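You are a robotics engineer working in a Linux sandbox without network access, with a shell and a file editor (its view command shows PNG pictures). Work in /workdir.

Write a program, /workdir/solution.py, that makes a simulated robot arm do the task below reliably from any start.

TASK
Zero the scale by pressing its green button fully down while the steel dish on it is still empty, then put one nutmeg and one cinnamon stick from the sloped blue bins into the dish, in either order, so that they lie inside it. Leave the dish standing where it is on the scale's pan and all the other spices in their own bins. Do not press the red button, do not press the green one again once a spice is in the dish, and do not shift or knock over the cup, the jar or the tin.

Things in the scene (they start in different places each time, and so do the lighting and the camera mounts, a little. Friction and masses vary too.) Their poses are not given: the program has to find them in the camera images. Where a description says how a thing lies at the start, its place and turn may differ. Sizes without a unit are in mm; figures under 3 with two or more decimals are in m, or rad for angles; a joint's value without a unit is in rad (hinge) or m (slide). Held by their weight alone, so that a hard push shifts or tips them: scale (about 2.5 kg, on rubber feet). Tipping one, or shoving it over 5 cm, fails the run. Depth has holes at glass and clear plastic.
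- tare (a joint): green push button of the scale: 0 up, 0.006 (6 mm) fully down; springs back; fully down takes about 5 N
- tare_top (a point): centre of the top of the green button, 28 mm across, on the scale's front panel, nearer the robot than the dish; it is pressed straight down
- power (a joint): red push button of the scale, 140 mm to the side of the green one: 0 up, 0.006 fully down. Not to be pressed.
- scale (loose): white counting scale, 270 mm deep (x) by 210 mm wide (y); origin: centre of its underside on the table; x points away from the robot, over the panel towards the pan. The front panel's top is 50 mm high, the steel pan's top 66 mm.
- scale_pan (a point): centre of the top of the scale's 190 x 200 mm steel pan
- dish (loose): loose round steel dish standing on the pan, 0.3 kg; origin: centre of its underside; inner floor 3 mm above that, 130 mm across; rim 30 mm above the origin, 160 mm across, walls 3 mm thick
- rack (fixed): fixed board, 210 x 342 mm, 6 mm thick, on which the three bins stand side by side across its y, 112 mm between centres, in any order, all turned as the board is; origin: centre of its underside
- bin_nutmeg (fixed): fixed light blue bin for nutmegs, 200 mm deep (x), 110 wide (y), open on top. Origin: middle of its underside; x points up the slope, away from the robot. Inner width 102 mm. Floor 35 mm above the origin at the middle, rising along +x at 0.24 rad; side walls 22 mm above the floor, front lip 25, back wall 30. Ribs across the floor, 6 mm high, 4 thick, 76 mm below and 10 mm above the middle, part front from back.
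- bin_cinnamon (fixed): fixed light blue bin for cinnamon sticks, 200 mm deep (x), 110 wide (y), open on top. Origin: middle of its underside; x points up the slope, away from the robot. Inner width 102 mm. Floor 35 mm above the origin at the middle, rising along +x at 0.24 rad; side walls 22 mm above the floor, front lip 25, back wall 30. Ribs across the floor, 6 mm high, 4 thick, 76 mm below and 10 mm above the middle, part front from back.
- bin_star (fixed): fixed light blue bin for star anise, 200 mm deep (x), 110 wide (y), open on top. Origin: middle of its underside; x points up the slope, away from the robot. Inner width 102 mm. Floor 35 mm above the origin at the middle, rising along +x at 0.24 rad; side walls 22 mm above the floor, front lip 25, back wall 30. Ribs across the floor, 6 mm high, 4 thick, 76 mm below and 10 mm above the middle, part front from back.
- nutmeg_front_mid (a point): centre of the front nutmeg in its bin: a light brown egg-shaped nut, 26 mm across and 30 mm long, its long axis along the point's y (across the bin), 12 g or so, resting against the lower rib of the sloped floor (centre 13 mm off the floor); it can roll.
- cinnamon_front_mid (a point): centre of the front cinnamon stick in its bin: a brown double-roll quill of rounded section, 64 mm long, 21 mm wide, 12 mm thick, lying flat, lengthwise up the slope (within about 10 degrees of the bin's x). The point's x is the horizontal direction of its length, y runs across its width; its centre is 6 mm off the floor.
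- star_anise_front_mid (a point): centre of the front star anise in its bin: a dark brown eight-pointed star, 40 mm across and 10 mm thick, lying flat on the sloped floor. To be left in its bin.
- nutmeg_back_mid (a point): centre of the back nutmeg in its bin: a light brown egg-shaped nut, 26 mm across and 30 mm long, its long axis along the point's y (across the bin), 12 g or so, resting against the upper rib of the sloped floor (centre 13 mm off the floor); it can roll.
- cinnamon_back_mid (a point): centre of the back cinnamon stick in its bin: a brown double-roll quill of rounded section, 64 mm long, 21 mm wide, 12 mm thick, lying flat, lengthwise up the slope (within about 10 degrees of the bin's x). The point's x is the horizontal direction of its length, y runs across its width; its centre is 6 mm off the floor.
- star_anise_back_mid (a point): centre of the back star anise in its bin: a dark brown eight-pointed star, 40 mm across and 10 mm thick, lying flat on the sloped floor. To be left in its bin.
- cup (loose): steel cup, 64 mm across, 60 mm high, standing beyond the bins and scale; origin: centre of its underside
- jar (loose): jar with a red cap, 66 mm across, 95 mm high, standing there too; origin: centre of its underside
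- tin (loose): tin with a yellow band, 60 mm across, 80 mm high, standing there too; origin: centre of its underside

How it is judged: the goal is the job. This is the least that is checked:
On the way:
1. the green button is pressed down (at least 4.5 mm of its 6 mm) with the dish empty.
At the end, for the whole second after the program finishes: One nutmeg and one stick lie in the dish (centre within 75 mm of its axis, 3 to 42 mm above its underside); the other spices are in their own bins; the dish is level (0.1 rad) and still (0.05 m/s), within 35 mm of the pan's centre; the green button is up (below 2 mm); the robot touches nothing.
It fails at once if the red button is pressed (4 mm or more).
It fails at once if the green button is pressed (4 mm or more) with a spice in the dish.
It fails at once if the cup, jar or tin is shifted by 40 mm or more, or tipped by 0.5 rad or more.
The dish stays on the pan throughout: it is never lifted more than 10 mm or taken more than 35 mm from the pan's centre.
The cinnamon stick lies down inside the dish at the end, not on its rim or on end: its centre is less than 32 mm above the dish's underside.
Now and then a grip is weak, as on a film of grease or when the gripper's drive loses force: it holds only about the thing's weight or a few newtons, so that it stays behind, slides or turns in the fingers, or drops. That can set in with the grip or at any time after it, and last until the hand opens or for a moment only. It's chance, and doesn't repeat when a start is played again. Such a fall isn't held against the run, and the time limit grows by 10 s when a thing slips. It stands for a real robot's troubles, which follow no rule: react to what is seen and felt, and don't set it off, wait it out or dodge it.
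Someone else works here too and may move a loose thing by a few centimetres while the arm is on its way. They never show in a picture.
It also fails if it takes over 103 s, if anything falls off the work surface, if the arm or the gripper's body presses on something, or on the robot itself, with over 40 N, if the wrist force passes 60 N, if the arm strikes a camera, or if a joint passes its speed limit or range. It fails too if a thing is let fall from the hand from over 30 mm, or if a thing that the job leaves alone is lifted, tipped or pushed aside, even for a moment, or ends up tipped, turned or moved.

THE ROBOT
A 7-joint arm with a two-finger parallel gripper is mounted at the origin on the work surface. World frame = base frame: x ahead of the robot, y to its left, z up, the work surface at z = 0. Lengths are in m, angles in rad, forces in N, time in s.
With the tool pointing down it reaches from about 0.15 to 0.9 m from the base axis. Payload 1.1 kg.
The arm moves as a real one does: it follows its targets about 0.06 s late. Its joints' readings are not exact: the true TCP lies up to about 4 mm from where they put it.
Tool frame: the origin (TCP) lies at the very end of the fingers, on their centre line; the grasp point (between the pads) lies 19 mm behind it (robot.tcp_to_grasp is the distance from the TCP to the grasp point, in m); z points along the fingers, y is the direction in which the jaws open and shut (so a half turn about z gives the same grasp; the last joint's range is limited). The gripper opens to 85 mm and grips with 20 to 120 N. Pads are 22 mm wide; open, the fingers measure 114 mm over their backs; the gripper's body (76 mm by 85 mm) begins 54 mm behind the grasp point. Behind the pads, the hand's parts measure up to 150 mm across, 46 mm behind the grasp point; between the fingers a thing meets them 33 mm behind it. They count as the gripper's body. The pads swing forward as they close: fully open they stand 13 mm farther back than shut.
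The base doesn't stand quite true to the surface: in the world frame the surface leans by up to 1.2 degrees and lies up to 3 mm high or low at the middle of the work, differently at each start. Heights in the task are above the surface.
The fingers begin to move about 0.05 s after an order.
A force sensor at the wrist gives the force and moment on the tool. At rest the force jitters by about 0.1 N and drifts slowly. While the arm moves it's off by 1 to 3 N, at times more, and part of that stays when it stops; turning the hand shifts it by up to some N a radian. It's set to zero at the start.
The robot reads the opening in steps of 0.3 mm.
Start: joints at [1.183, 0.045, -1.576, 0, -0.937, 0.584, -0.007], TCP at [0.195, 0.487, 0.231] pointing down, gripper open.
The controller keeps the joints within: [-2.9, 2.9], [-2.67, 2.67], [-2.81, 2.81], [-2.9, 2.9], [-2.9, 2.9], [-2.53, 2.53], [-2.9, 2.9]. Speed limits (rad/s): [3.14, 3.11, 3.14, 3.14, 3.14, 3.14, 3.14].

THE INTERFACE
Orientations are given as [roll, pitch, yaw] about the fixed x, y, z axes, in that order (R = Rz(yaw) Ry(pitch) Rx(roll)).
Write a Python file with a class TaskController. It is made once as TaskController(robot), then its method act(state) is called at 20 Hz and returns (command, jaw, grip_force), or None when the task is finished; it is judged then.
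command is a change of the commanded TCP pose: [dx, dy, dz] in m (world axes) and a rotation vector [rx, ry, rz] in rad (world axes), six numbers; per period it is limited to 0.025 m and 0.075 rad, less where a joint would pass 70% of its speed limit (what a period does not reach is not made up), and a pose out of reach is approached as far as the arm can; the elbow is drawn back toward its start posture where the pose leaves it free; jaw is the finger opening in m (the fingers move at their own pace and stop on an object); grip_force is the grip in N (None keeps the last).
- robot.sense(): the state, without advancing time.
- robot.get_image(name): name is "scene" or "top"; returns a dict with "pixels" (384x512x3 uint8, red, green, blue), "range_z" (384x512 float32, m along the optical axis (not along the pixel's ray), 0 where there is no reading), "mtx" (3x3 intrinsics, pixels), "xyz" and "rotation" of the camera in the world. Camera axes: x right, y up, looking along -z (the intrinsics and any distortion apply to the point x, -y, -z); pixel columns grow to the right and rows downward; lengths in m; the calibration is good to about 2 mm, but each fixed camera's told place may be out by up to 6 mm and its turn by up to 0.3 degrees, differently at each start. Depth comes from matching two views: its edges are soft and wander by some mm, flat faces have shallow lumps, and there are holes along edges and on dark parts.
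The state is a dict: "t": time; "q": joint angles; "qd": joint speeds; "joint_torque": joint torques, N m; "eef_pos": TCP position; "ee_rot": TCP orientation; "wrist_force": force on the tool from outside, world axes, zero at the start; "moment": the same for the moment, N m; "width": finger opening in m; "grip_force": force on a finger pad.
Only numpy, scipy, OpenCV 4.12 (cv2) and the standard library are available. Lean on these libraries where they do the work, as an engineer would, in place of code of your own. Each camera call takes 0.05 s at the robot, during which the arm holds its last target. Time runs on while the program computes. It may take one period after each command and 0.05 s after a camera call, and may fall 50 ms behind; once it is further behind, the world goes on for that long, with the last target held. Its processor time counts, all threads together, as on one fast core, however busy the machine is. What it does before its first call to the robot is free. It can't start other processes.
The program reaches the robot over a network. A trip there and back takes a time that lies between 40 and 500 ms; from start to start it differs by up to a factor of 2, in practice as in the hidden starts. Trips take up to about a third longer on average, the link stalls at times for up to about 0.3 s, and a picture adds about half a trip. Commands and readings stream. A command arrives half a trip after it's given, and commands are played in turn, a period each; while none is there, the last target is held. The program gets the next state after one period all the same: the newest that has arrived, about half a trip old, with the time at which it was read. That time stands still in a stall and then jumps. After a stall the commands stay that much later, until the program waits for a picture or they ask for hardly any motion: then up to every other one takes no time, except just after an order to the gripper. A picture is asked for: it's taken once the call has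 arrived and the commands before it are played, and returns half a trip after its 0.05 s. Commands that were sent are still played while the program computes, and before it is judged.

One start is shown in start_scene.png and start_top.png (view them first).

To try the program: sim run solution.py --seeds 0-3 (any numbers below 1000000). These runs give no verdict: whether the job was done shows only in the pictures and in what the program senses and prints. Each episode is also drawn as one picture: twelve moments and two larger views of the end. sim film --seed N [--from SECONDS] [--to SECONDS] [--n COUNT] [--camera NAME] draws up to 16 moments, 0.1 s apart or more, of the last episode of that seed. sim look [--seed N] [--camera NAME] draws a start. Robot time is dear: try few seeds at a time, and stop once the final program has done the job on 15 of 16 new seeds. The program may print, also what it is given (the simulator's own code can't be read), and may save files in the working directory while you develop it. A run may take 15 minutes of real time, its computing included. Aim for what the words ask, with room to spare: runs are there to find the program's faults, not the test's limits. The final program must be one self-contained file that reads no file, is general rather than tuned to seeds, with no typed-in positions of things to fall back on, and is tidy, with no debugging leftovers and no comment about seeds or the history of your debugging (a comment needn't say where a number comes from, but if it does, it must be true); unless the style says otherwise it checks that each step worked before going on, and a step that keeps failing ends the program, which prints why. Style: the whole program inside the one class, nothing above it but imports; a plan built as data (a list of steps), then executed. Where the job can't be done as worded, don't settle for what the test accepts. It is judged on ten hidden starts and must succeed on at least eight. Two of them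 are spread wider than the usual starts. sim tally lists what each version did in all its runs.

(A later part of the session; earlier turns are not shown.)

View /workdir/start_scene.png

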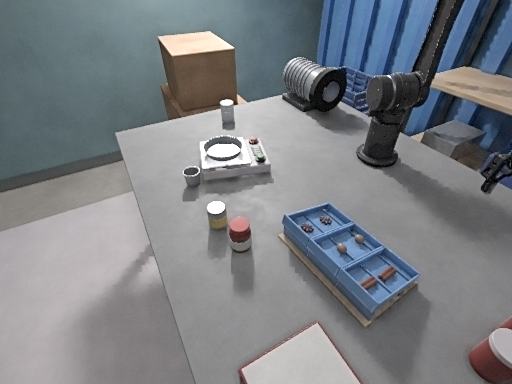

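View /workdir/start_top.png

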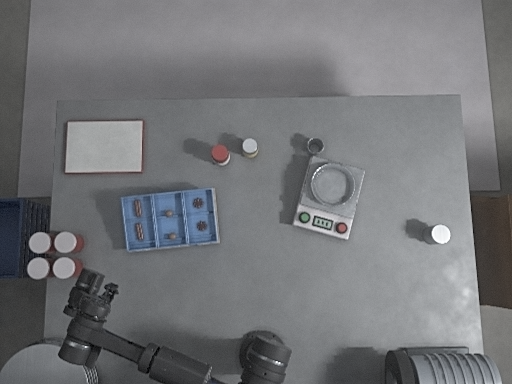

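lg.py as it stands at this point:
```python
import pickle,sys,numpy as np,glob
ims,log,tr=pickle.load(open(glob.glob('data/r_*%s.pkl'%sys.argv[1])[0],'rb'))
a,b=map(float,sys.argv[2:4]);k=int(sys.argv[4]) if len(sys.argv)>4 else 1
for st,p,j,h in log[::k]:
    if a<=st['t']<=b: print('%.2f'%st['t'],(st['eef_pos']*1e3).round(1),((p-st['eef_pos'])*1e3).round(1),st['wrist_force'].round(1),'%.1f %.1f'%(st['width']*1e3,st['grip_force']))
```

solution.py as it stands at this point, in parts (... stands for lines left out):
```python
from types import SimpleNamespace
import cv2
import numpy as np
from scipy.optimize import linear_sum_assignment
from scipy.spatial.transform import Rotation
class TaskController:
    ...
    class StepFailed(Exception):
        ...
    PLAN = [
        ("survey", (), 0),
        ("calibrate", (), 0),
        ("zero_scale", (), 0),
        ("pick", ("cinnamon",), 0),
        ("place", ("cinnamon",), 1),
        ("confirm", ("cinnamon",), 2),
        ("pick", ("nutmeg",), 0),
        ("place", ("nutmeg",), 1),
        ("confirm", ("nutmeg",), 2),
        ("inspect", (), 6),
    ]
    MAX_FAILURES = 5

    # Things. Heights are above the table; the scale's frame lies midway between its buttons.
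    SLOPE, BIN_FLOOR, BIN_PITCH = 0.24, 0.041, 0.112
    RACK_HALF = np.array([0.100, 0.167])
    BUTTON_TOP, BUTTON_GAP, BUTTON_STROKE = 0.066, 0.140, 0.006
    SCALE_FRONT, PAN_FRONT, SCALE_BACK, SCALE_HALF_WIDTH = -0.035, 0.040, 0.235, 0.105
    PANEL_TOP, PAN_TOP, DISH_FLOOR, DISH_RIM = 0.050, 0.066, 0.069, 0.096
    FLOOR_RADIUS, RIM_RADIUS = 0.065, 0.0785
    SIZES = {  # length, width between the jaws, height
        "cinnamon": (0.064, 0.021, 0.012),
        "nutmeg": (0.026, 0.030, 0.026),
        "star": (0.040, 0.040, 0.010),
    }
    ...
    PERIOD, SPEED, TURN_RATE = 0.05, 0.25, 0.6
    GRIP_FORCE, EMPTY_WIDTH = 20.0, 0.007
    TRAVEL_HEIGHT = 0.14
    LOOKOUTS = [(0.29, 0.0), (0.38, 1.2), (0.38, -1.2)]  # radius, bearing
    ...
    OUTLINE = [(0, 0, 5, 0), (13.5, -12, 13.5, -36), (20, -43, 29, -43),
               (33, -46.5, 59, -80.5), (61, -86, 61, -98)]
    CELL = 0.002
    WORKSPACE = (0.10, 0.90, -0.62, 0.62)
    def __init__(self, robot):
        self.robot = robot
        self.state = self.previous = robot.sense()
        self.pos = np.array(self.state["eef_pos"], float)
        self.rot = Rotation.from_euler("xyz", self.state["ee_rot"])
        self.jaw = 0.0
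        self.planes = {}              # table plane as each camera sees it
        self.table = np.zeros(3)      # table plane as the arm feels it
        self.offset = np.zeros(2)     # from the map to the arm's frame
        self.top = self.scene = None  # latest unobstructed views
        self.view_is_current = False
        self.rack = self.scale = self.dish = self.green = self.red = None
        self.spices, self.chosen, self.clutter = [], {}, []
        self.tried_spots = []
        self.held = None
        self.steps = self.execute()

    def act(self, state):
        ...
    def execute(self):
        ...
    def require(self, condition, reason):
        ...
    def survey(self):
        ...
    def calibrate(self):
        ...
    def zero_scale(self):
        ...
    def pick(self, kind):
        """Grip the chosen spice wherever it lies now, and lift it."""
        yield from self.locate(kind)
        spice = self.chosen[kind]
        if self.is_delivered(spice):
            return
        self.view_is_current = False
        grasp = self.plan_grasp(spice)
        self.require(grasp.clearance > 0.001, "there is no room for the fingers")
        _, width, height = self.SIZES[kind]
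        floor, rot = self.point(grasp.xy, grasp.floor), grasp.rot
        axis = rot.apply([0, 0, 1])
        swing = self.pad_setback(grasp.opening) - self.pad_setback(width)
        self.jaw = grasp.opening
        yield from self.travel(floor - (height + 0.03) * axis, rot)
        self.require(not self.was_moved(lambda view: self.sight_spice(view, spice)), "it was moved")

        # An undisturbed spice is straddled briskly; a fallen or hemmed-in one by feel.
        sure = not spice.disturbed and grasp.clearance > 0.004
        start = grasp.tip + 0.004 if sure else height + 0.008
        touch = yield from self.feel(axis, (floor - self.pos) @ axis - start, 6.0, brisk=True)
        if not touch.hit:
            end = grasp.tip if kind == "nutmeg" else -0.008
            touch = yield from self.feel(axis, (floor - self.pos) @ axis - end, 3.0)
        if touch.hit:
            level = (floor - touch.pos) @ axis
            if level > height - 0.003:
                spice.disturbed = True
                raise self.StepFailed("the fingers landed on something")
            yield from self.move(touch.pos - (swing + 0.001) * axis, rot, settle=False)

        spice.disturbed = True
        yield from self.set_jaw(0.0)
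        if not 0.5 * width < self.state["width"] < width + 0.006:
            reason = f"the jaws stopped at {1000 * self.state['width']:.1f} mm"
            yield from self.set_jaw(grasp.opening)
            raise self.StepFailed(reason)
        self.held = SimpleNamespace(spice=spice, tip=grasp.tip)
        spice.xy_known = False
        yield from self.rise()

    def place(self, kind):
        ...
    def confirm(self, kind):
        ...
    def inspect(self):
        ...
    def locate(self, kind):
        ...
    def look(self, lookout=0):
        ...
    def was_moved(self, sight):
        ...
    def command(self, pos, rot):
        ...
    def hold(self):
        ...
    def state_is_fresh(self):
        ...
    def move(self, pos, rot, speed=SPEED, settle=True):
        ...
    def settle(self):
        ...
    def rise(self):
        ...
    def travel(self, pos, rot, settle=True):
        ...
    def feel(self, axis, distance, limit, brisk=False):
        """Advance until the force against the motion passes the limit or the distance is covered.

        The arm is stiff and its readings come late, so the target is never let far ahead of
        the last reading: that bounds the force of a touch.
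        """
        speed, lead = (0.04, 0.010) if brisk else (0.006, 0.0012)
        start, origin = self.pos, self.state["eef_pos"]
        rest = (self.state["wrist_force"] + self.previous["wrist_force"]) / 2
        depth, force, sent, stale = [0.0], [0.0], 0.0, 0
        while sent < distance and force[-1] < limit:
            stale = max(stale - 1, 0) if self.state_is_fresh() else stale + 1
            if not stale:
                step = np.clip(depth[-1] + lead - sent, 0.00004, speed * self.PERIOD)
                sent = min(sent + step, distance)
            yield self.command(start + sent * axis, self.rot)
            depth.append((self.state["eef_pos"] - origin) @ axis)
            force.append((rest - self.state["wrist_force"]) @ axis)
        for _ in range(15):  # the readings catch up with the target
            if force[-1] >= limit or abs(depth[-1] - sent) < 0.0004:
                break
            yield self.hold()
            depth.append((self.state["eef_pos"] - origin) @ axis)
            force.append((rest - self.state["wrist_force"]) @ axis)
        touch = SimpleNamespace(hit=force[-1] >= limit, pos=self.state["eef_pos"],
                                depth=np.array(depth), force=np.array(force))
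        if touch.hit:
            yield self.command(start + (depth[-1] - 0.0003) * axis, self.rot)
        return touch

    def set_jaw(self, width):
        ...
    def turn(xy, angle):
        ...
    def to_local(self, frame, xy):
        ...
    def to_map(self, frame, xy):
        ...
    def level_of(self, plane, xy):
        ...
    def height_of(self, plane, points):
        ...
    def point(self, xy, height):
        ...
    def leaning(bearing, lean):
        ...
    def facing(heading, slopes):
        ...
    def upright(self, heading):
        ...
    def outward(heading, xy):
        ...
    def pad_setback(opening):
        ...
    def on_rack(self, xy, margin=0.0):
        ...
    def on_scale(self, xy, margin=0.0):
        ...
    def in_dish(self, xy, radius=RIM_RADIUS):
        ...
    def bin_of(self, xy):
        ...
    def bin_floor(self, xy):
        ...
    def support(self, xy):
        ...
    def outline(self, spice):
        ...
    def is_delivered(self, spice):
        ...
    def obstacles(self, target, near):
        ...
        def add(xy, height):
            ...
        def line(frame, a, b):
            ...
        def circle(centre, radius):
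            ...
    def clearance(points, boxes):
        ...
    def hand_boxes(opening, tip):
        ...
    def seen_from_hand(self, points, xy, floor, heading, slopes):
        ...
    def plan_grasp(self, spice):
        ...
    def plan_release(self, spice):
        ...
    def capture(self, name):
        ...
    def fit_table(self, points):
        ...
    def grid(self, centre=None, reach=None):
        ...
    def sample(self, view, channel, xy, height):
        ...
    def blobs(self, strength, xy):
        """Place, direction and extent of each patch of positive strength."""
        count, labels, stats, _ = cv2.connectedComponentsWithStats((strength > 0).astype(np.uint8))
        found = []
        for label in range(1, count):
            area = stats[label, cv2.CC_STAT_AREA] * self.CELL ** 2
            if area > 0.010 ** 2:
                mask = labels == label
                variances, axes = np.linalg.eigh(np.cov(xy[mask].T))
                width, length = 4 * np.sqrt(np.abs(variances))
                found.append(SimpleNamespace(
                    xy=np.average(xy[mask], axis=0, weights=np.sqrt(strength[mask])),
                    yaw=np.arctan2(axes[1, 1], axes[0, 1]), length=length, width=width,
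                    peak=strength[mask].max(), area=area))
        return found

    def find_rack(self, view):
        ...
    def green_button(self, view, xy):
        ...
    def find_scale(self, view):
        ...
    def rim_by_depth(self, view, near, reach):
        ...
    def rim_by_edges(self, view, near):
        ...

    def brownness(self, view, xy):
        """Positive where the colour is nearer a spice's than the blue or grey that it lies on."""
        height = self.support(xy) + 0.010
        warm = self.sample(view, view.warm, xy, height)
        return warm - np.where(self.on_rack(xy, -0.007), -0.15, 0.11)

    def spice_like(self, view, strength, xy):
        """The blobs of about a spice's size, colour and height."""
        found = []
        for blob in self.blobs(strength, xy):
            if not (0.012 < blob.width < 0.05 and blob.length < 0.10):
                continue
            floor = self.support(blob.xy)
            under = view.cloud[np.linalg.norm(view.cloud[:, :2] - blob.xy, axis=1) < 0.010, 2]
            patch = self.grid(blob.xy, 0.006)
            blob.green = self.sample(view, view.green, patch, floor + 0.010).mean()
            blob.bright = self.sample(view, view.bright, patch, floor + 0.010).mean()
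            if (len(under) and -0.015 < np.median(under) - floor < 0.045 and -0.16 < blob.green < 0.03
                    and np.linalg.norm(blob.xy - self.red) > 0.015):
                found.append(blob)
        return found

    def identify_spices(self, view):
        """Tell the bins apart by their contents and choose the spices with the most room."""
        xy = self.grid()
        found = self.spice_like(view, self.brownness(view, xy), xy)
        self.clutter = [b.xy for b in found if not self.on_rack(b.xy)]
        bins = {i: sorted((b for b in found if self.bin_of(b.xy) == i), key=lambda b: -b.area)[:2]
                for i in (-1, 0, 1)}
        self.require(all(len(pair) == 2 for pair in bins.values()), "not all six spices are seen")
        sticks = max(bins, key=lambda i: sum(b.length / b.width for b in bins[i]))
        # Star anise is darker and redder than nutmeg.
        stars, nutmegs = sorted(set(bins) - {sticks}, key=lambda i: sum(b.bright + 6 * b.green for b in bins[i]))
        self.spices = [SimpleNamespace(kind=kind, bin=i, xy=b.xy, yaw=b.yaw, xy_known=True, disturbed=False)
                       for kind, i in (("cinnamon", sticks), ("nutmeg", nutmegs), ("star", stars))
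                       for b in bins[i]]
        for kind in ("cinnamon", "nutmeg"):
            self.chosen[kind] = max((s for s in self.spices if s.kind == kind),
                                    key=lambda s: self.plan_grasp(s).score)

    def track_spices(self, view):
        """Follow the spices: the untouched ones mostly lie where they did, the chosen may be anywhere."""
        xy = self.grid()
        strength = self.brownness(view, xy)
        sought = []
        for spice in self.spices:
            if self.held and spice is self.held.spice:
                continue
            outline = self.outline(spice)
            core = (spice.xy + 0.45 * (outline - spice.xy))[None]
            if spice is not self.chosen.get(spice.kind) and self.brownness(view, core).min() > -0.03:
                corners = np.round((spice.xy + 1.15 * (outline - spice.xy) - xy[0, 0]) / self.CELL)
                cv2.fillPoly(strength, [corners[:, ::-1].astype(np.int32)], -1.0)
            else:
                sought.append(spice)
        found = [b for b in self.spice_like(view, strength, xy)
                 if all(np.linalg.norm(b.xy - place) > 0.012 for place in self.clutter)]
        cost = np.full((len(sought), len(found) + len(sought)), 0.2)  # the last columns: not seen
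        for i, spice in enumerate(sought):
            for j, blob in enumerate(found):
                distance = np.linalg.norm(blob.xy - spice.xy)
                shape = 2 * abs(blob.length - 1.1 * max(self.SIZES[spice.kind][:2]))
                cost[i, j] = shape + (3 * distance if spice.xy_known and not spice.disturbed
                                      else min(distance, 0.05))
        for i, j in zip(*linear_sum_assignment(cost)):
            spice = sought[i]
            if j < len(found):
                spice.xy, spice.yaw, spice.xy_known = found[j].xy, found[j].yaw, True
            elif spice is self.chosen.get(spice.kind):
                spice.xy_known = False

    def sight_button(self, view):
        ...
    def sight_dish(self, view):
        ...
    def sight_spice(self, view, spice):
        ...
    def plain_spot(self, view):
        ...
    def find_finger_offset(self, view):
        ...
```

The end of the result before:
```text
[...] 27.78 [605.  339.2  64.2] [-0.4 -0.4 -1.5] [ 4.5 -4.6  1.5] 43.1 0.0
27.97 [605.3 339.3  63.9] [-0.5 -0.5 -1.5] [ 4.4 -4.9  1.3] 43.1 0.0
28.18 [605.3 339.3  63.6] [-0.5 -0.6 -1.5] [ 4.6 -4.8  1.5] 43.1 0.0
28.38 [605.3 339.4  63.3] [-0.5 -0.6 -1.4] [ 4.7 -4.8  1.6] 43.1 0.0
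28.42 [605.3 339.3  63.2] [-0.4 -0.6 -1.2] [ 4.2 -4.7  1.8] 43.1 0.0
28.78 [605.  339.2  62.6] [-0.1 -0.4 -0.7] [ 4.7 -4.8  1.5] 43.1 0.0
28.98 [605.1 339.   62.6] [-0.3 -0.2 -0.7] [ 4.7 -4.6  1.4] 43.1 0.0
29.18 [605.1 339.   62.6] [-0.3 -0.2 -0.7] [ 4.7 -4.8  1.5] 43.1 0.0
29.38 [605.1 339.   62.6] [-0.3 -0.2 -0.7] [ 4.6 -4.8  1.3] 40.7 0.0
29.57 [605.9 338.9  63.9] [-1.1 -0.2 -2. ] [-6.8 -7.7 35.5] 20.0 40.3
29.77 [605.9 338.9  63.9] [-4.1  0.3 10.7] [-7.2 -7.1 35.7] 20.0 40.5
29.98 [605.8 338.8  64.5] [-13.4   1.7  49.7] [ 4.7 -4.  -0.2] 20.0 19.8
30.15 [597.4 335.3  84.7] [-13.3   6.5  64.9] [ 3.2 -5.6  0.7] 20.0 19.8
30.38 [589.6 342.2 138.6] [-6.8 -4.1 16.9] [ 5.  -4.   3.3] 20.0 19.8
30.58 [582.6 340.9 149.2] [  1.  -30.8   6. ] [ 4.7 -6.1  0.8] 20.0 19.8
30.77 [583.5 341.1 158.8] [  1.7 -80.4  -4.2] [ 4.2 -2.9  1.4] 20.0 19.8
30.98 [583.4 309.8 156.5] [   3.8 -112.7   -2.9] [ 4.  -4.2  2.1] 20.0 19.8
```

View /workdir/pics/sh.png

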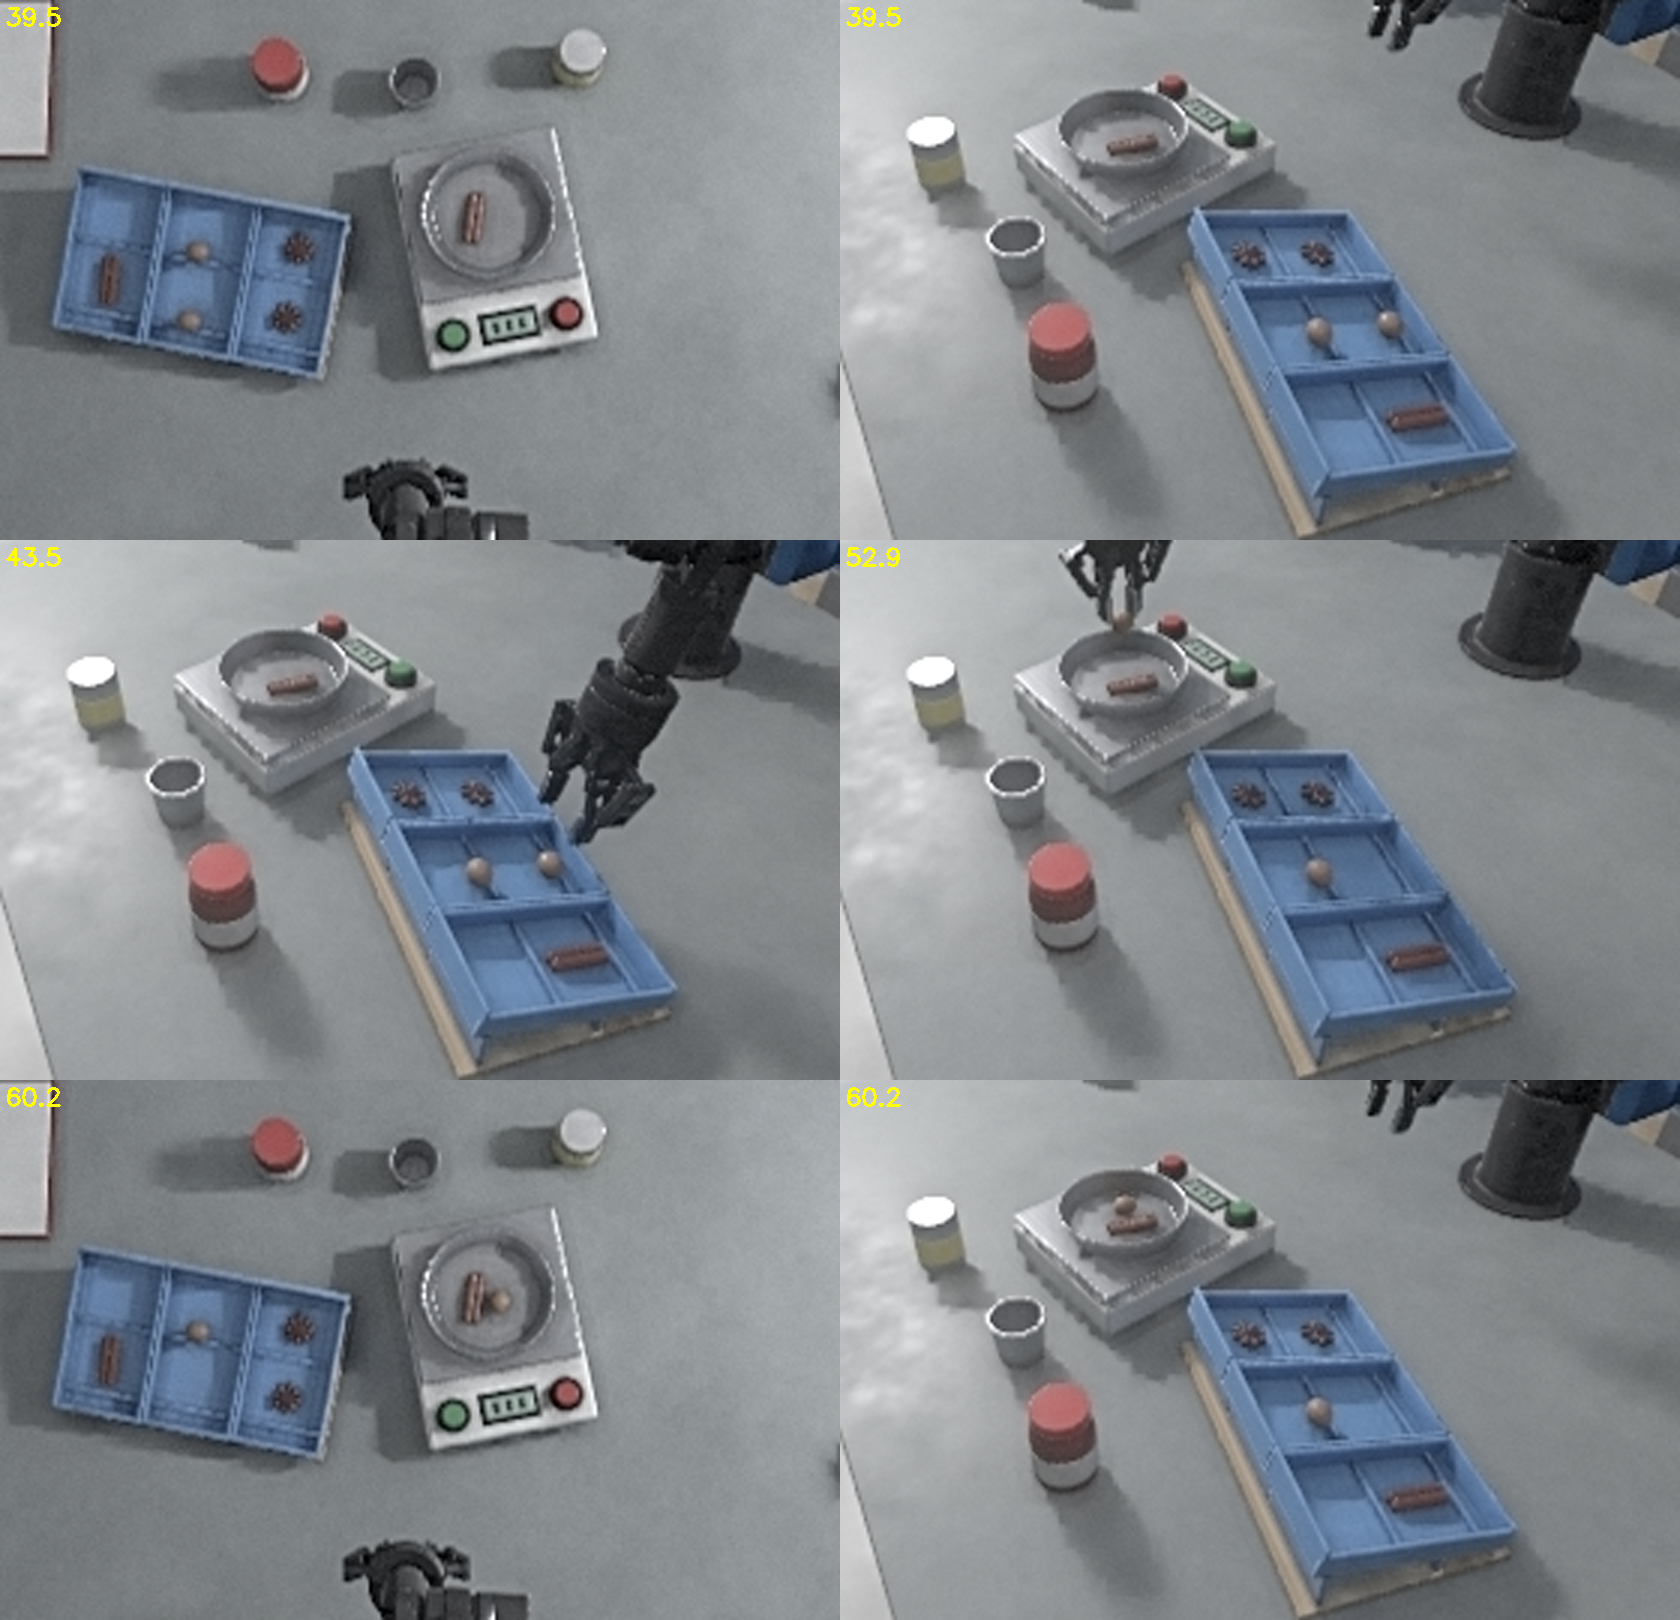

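```bash
cd /workdir; python3 - <<'E'
s=open('solution.py').read()
s=s.replace("BUTTON_STROKE = 0.066,","BUTTON_STROKE = 0.072,")
s=s.replace("(0.006, 0.0012)","(0.007, 0.0015)").replace("(0.04, 0.010)","(0.05, 0.014)")
s=s.replace('''            level = (floor - touch.pos) @ axis
            if level > height - 0.003:
                spice.disturbed = True
                raise self.StepFailed("the fingers landed on something")
            yield from self.move(touch.pos - (swing + 0.001) * axis, rot, settle=False)

        spice.disturbed = True
''','''            self.require((floor - touch.pos) @ axis < height - 0.003, "the fingers landed on something")
        if touch.hit or kind == "cinnamon":
            yield from self.move(touch.pos - (swing + 0.001) * axis, rot)

''')
s=s.replace('''        start = grasp.tip + 0.004 if sure''','''        spice.disturbed = True
        start = grasp.tip + 0.003 if sure''')
s=s.replace('''        found = []
        for blob in self.blobs(strength, xy):
            if not''','''        found = []
        for blob in (part for whole in self.blobs(strength, xy) for part in self.split(whole, strength, xy)):
            if not''')
s=s.replace('''    def spice_like(self''','''    def erase(self, strength, xy, spice):
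        corners = np.round((spice.xy + 1.15 * (self.outline(spice) - spice.xy) - xy[0, 0]) / self.CELL)
        cv2.fillPoly(strength, [corners[:, ::-1].astype(np.int32)], -1.0)

    def split(self, blob, strength, xy):
        """Part a blob too large for one spice into the best-fitting stick and what is left."""
        length, width, _ = self.SIZES["cinnamon"]
        if not 1.4 < blob.area / (length * width) < 3.0:
            return [blob]
        rest = np.where(blob.mask, strength, -0.1).astype(np.float32)
        centres = xy[blob.mask]
        box = np.mgrid[-7:8, -2:3].reshape(2, -1).T * [length / 15, width / 6]
        fits = []
        for yaw in np.linspace(0, np.pi, 36, endpoint=False):
            cells = ((centres[:, None] + self.turn(box, yaw) - xy[0, 0]) / self.CELL).astype(np.float32)
            score = cv2.remap(rest, cells[..., 1], cells[..., 0], cv2.INTER_LINEAR).mean(1)
            fits.append((score.max(), yaw, centres[score.argmax()]))
        _, yaw, centre = max(fits, key=lambda fit: fit[0])
        stick = SimpleNamespace(kind="cinnamon", xy=centre, yaw=yaw, length=length, width=width, area=length * width)
        self.erase(rest, xy, stick)
        return [stick] + self.blobs(cv2.morphologyEx(rest, cv2.MORPH_OPEN, np.ones((5, 5))), xy)

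    def spice_like(self''')
s=s.replace("area=area))","area=area, mask=mask))")
s=s.replace('''            outline = self.outline(spice)
            core = (spice.xy + 0.45 * (outline - spice.xy))[None]''','''            core = (spice.xy + 0.45 * (self.outline(spice) - spice.xy))[None]''')
s=s.replace('''                corners = np.round((spice.xy + 1.15 * (outline - spice.xy) - xy[0, 0]) / self.CELL)
                cv2.fillPoly(strength, [corners[:, ::-1].astype(np.int32)], -1.0)
''','''                self.erase(strength, xy, spice)
''')
open('solution.py','w').write(s)
E
cat > rp.py <<'E'
# replay top pictures of a run through the blob finder
import pickle,sys,numpy as np,glob
from solution import TaskController as T
ims,log,tr=pickle.load(open(glob.glob('data/r_*%s.pkl'%sys.argv[1])[0],'rb'))
class R:
    q=[ims[0][2],ims[1][2]]
    def sense(s): return ims[0][0]
    def get_image(s,n): return s.q.pop(0)
r=R();c=T(r);list(c.survey())
for st,n,im in ims[3:]:
    if n=='top' and float(sys.argv[2])<st['t']<float(sys.argv[3]):
        r.q=[im];v=c.capture(n);c.find_scale(v);xy=c.grid();S=c.brownness(v,xy)
        print('t',st['t'],'raw',[(b.xy.round(3),round(b.area*1e6),round(b.length*1e3),round(b.width*1e3)) for b in c.blobs(S,xy) if not c.on_rack(b.xy)])
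        for b in c.spice_like(v,S,xy): print('  ',b.xy.round(3),'A%.0f L%.0f W%.0f br%.2f gr%.3f'%(b.area*1e6,b.length*1e3,b.width*1e3,b.bright,b.green),c.in_dish(b.xy),c.on_rack(b.xy))
E
python3 rp.py 9363 30 61; python3 rp.py 1074 50 61
```

```text
t 39.525 raw [(array([ 0.474, -0.196]), 1392, 43, 42), (array([ 0.589, -0.085]), 1512, 67, 29), (array([0.682, 0.589]), 224, 39, 11), (array([0.782, 0.451]), 2476, 244, 15), (array([0.802, 0.162]), 4984, 85, 75), (array([ 0.782, -0.211]), 720, 58, 20)]
   [0.473 0.144] A708 L31 W29 br0.46 gr-0.095 False True
   [0.471 0.265] A592 L30 W25 br0.86 gr-0.035 False True
   [0.52  0.363] A1464 L66 W29 br0.54 gr-0.103 False True
   [0.555 0.128] A804 L33 W31 br0.48 gr-0.099 False True
   [0.554 0.253] A548 L28 W25 br0.86 gr-0.036 False True
   [ 0.589 -0.085] A1512 L67 W29 br0.77 gr-0.078 True False
   [0.75 0.45] A1344 L64 W21 br0.76 gr-0.056 False False
   [0.696 0.453] A364 L37 W13 br0.94 gr-0.049 False False
   [0.855 0.451] A932 L87 W14 br0.84 gr-0.056 False False
t 60.2333 raw [(array([ 0.474, -0.196]), 1404, 43, 42), (array([ 0.588, -0.094]), 2368, 61, 58), (array([0.681, 0.587]), 280, 45, 10), (array([0.782, 0.451]), 2508, 244, 15), (array([0.802, 0.162]), 4980, 85, 75), (array([ 0.782, -0.212]), 716, 59, 20)]
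   [0.473 0.144] A720 L31 W29 br0.46 gr-0.105 False True
   [0.52  0.363] A1480 L66 W29 br0.54 gr-0.112 False True
   [0.555 0.128] A804 L33 W31 br0.47 gr-0.104 False True
   [0.554 0.253] A544 L29 W24 br0.86 gr-0.041 False True
   [ 0.59  -0.086] A1344 L64 W21 br0.77 gr-0.085 True False
   [ 0.585 -0.113] A764 L33 W30 br0.80 gr-0.031 True False
   [0.744 0.45 ] A1344 L64 W21 br0.78 gr-0.063 False False
   [0.692 0.454] A284 L31 W13 br0.98 gr-0.060 False False
   [0.852 0.451] A888 L82 W14 br0.84 gr-0.062 False False
t 55.9667 raw [(array([0.368, 0.221]), 1260, 41, 40), (array([0.491, 0.309]), 1448, 66, 28), (array([0.512, 0.282]), 464, 27, 22), (array([0.667, 0.558]), 216, 38, 8), (array([0.675, 0.464]), 120, 20, 8), (array([0.769, 0.459]), 688, 155, 6), (array([0.722, 0.026]), 320, 40, 12), (array([ 0.811, -0.109]), 5124, 84, 77)]
   [0.491 0.309] A1448 L66 W28 br0.66 gr-0.075 True False
   [0.512 0.282] A464 L27 W22 br0.94 gr-0.004 True False
   [0.534 0.002] A540 L28 W25 br0.69 gr-0.072 False True
   [ 0.545 -0.209] A536 L28 W25 br1.11 gr-0.021 False True
   [0.616 0.02 ] A568 L27 W27 br0.67 gr-0.078 False True
   [ 0.637 -0.082] A1244 L63 W26 br0.78 gr-0.086 False True
```

```bash
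cd /workdir; python3 - <<'E'
s=open('solution.py').read()
s=s.replace("if not 1.4 < blob.area / (length * width) < 3.0:","if not 1.35 < blob.area / (length * width) < 3.0 or blob.length > 0.15:")
s=s.replace('''        found = self.spice_like(view, self.brownness(view, xy), xy)
        self.clutter = [b.xy for b in found if not self.on_rack(b.xy)]
''','''        strength = self.brownness(view, xy)
        found = self.spice_like(view, strength, xy)
        elsewhere = (strength > -0.02) & ~self.on_rack(xy) & ~self.on_scale(xy)
        self.clutter = cv2.dilate(elsewhere.astype(np.uint8), np.ones((5, 5))) > 0
''')
s=s.replace('''        strength = self.brownness(view, xy)
        sought = []''','''        strength = np.where(self.clutter, -1.0, self.brownness(view, xy))
        sought = []''')
s=s.replace('''        found = [b for b in self.spice_like(view, strength, xy)
                 if all(np.linalg.norm(b.xy - place) > 0.012 for place in self.clutter)]
''','''        found = self.spice_like(view, strength, xy)
''')
s=s.replace('''        self.spices, self.chosen, self.clutter = [], {}, []
''','''        self.clutter = None           # where the table held brown things from the start
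        self.spices, self.chosen = [], {}
''')
open('solution.py','w').write(s)
E
python3 mkdbg.py; sim run dbg.py --seeds 2-7
```

```text
seed 2: ran (51.43 s, 0.3 s of it while the program computed)
  peaks (forces smoothed over 0.04 s; joint_speed as a share of its limit): {'wrist_N': 12.23, 'joint_speed': 0.41}
  printed:
      3.5 offset [-0.004 -0.001] table [ 5.4 17.  -0.3]
     11.5 feel 4.0s HIT above support 18.1 F 10.4 stroke 6.7
     13.4 look 0 green moved 0 dish 2 []
     21.6 feel 3.2s HIT above support -3.3 F 4.9 
     23.1 jaw 20.0 F 20.6
     25.5 moved? False 2.8284271247461925 2
     28.4 feel 1.2s HIT above support 1.9 F 5.7 
     31.0 look 0 green moved 0 dish 0 [('cinnamon', True, 'd4', 'r23')]
     38.8 feel 2.2s - above support 6.7 F -0.1 
     39.3 jaw 27.9 F 19.7
     42.8 moved? False 2.8284271247461925 2
     45.7 feel 1.0s HIT above support 8.4 F 4.1 
     49.6 look 0 green moved 0 dish 2 [('cinnamon', True, 'd1', 'r23'), ('nutmeg', True, 'd13', 'r9')]
    49.6 s: done.
    held w [ 0.02   19.6897] [ 0.0279 21.1268]
    file 1799215307285999104
seed 3: ran (50.76 s, 0.33 s of it while the program computed)
  peaks (forces smoothed over 0.04 s; joint_speed as a share of its limit): {'wrist_N': 12.39, 'joint_speed': 0.49}
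  printed:
      3.8 offset [0.004 0.005] table [20.7  3.3 -0.9]
     11.1 feel 3.3s HIT above support 16.0 F 9.4 stroke 6.4
     13.6 look 0 green moved 0 dish 0 []
     21.0 feel 2.7s HIT above support -3.1 F 4.3 
     22.3 jaw 20.0 F 20.7
     30.4 feel 3.9s HIT above support 1.3 F 2.6 
     33.2 look 0 green moved 0 dish 0 [('cinnamon', True, 'd1', 'r19')]
     39.8 feel 1.7s - above support 6.6 F 1.0 
     40.3 jaw 27.9 F 19.6
     46.0 feel 0.8s HIT above support 8.0 F 4.4 
     49.0 look 0 green moved 0 dish 0 [('cinnamon', True, 'd1', 'r19'), ('nutmeg', True, 'd11', 'r11')]
    49.0 s: done.
    held w [ 0.02   19.6208] [ 0.0279 20.9414]
    file 1799215307565366458
seed 4: ran (56.08 s, 0.33 s of it while the program computed)
  peaks (forces smoothed over 0.04 s; joint_speed as a share of its limit): {'wrist_N': 11.87, 'joint_speed': 0.37}
  printed:
      3.8 offset [0.008 0.   ] table [-14.2  -3.3   2. ]
     11.0 feel 3.1s HIT above support 20.9 F 9.3 stroke 6.3
     12.9 look 0 green moved 0 dish 0 []
     20.5 feel 2.7s HIT above support -2.0 F 3.5 
     21.1 RESYNC [ 0.6 -0.1 -2.7] [ 0.46  0.24 -1.82 -0.18 -0.68  0.23  0.72]
     22.2 RESYNC [-0.3  0.3  3.4] [ 0.46  0.23 -1.82 -0.17 -0.69  0.23  0.72]
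     23.7 jaw 20.0 F 20.9
     31.8 feel 3.0s HIT above support 1.8 F 2.4 
     34.4 look 0 green moved 0 dish 0 [('cinnamon', True, 'd4', 'r22')]
     40.7 feel 1.5s - above support 6.1 F 0.3 
     41.2 jaw 27.9 F 19.6
     50.2 feel 3.1s HIT above support 7.1 F 2.0 
     54.3 look 0 green moved 0 dish 0 [('cinnamon', True, 'd0', 'r22'), ('nutmeg', True, 'd10', 'r10')]
    54.3 s: done.
    held w [ 0.02   19.5926] [ 0.0279 20.9724]
    file 1799215307563661250
seed 5: ran (59.63 s, 0.37 s of it while the program computed)
  peaks (forces smoothed over 0.04 s; joint_speed as a share of its limit): {'wrist_N': 10.84, 'joint_speed': 0.36}
  printed:
      4.1 offset [0.005 0.   ] table [-1.6 16.4  0.6]
     13.8 feel 5.3s HIT above support 17.4 F 10.3 stroke 6.4
     16.2 look 0 green moved 0 dish 0 []
     26.7 feel 4.9s HIT above support -4.3 F 3.7 
     28.1 jaw 20.0 F 20.7
     31.0 moved? False 2.8284271247461925 2
     38.7 feel 5.2s HIT above support 1.4 F 3.2 
     41.5 look 0 green moved 0 dish 0 [('cinnamon', True, 'd1', 'r19')]
     47.0 feel 1.0s - above support 6.8 F 0.4 
     47.5 jaw 27.6 F 19.6
     50.5 moved? False 2.8284271247461925 2
     54.4 feel 2.0s HIT above support 8.7 F 3.7 
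     57.6 look 0 green moved 0 dish 0 [('cinnamon', True, 'd1', 'r19'), ('nutmeg', True, 'd9', 'r11')]
    57.6 s: done.
    held w [ 0.02   19.6097] [ 0.0276 20.9373]
    file 1799215307514891384
seed 6: ran (57.03 s, 0.41 s of it while the program computed)
  peaks (forces smoothed over 0.04 s; joint_speed as a share of its limit): {'wrist_N': 13.86, 'joint_speed': 0.39}
  printed:
      3.9 offset [0.005 0.006] table [-13.4   1.5   2.2]
     12.7 feel 3.8s HIT above support 20.1 F 9.0 stroke 6.3
     14.5 look 0 green moved 0 dish 0 []
     23.5 feel 3.5s HIT above support -2.2 F 3.0 
     25.0 jaw 20.0 F 20.7
     30.6 feel 1.7s - above support 0.8 F 1.0 
     33.2 look 0 green moved 0 dish 0 [('cinnamon', True, 'd5', 'r25')]
     40.3 feel 1.8s - above support 6.7 F 0.4 
     41.0 jaw 27.9 F 19.6
     50.9 feel 3.5s HIT above support 6.7 F 2.5 
     55.0 look 0 green moved 0 dish 0 [('cinnamon', True, 'd1', 'r25'), ('nutmeg', True, 'd12', 'r9')]
    55.0 s: done.
    held w [0.02   3.2933] [ 0.0279 20.7499]
    file 1799215437410330055
seed 7: ran (58.09 s, 0.38 s of it while the program computed)
  peaks (forces smoothed over 0.04 s; joint_speed as a share of its limit): {'wrist_N': 12.58, 'joint_speed': 0.49}
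  printed:
      3.9 offset [0.004 0.003] table [ 9.9 16.8  1.1]
     14.7 feel 6.6s HIT above support 17.8 F 9.0 stroke 6.2
     17.1 look 0 green moved 0 dish 0 []
     24.5 feel 1.7s HIT above support -2.1 F 4.4 
     25.9 jaw 20.0 F 20.6
     35.5 feel 4.7s HIT above support 1.6 F 2.1 
     38.4 look 0 green moved 0 dish 0 [('cinnamon', True, 'd1', 'r20')]
     45.4 feel 0.9s - above support 6.8 F -0.0 
     46.0 jaw 27.6 F 19.6
     53.1 feel 1.4s HIT above support 10.0 F 2.6 
     56.0 look 0 green moved 0 dish 0 [('cinnamon', True, 'd1', 'r20'), ('nutmeg', True, 'd7', 'r13')]
    56.0 s: done.
    held w [ 0.02   19.6312] [ 0.0276 23.2608]
    file 1799215440461136866
seed 2 drawn, picture: /workdir/pics/film_16_2.png
seed 3 drawn, picture: /workdir/pics/film_16_3.png
seed 4 drawn, picture: /workdir/pics/film_16_4.png
seed 5 drawn, picture: /workdir/pics/film_16_5.png
seed 6 drawn, picture: /workdir/pics/film_16_6.png
seed 7 drawn, picture: /workdir/pics/film_16_7.png
6 run
```

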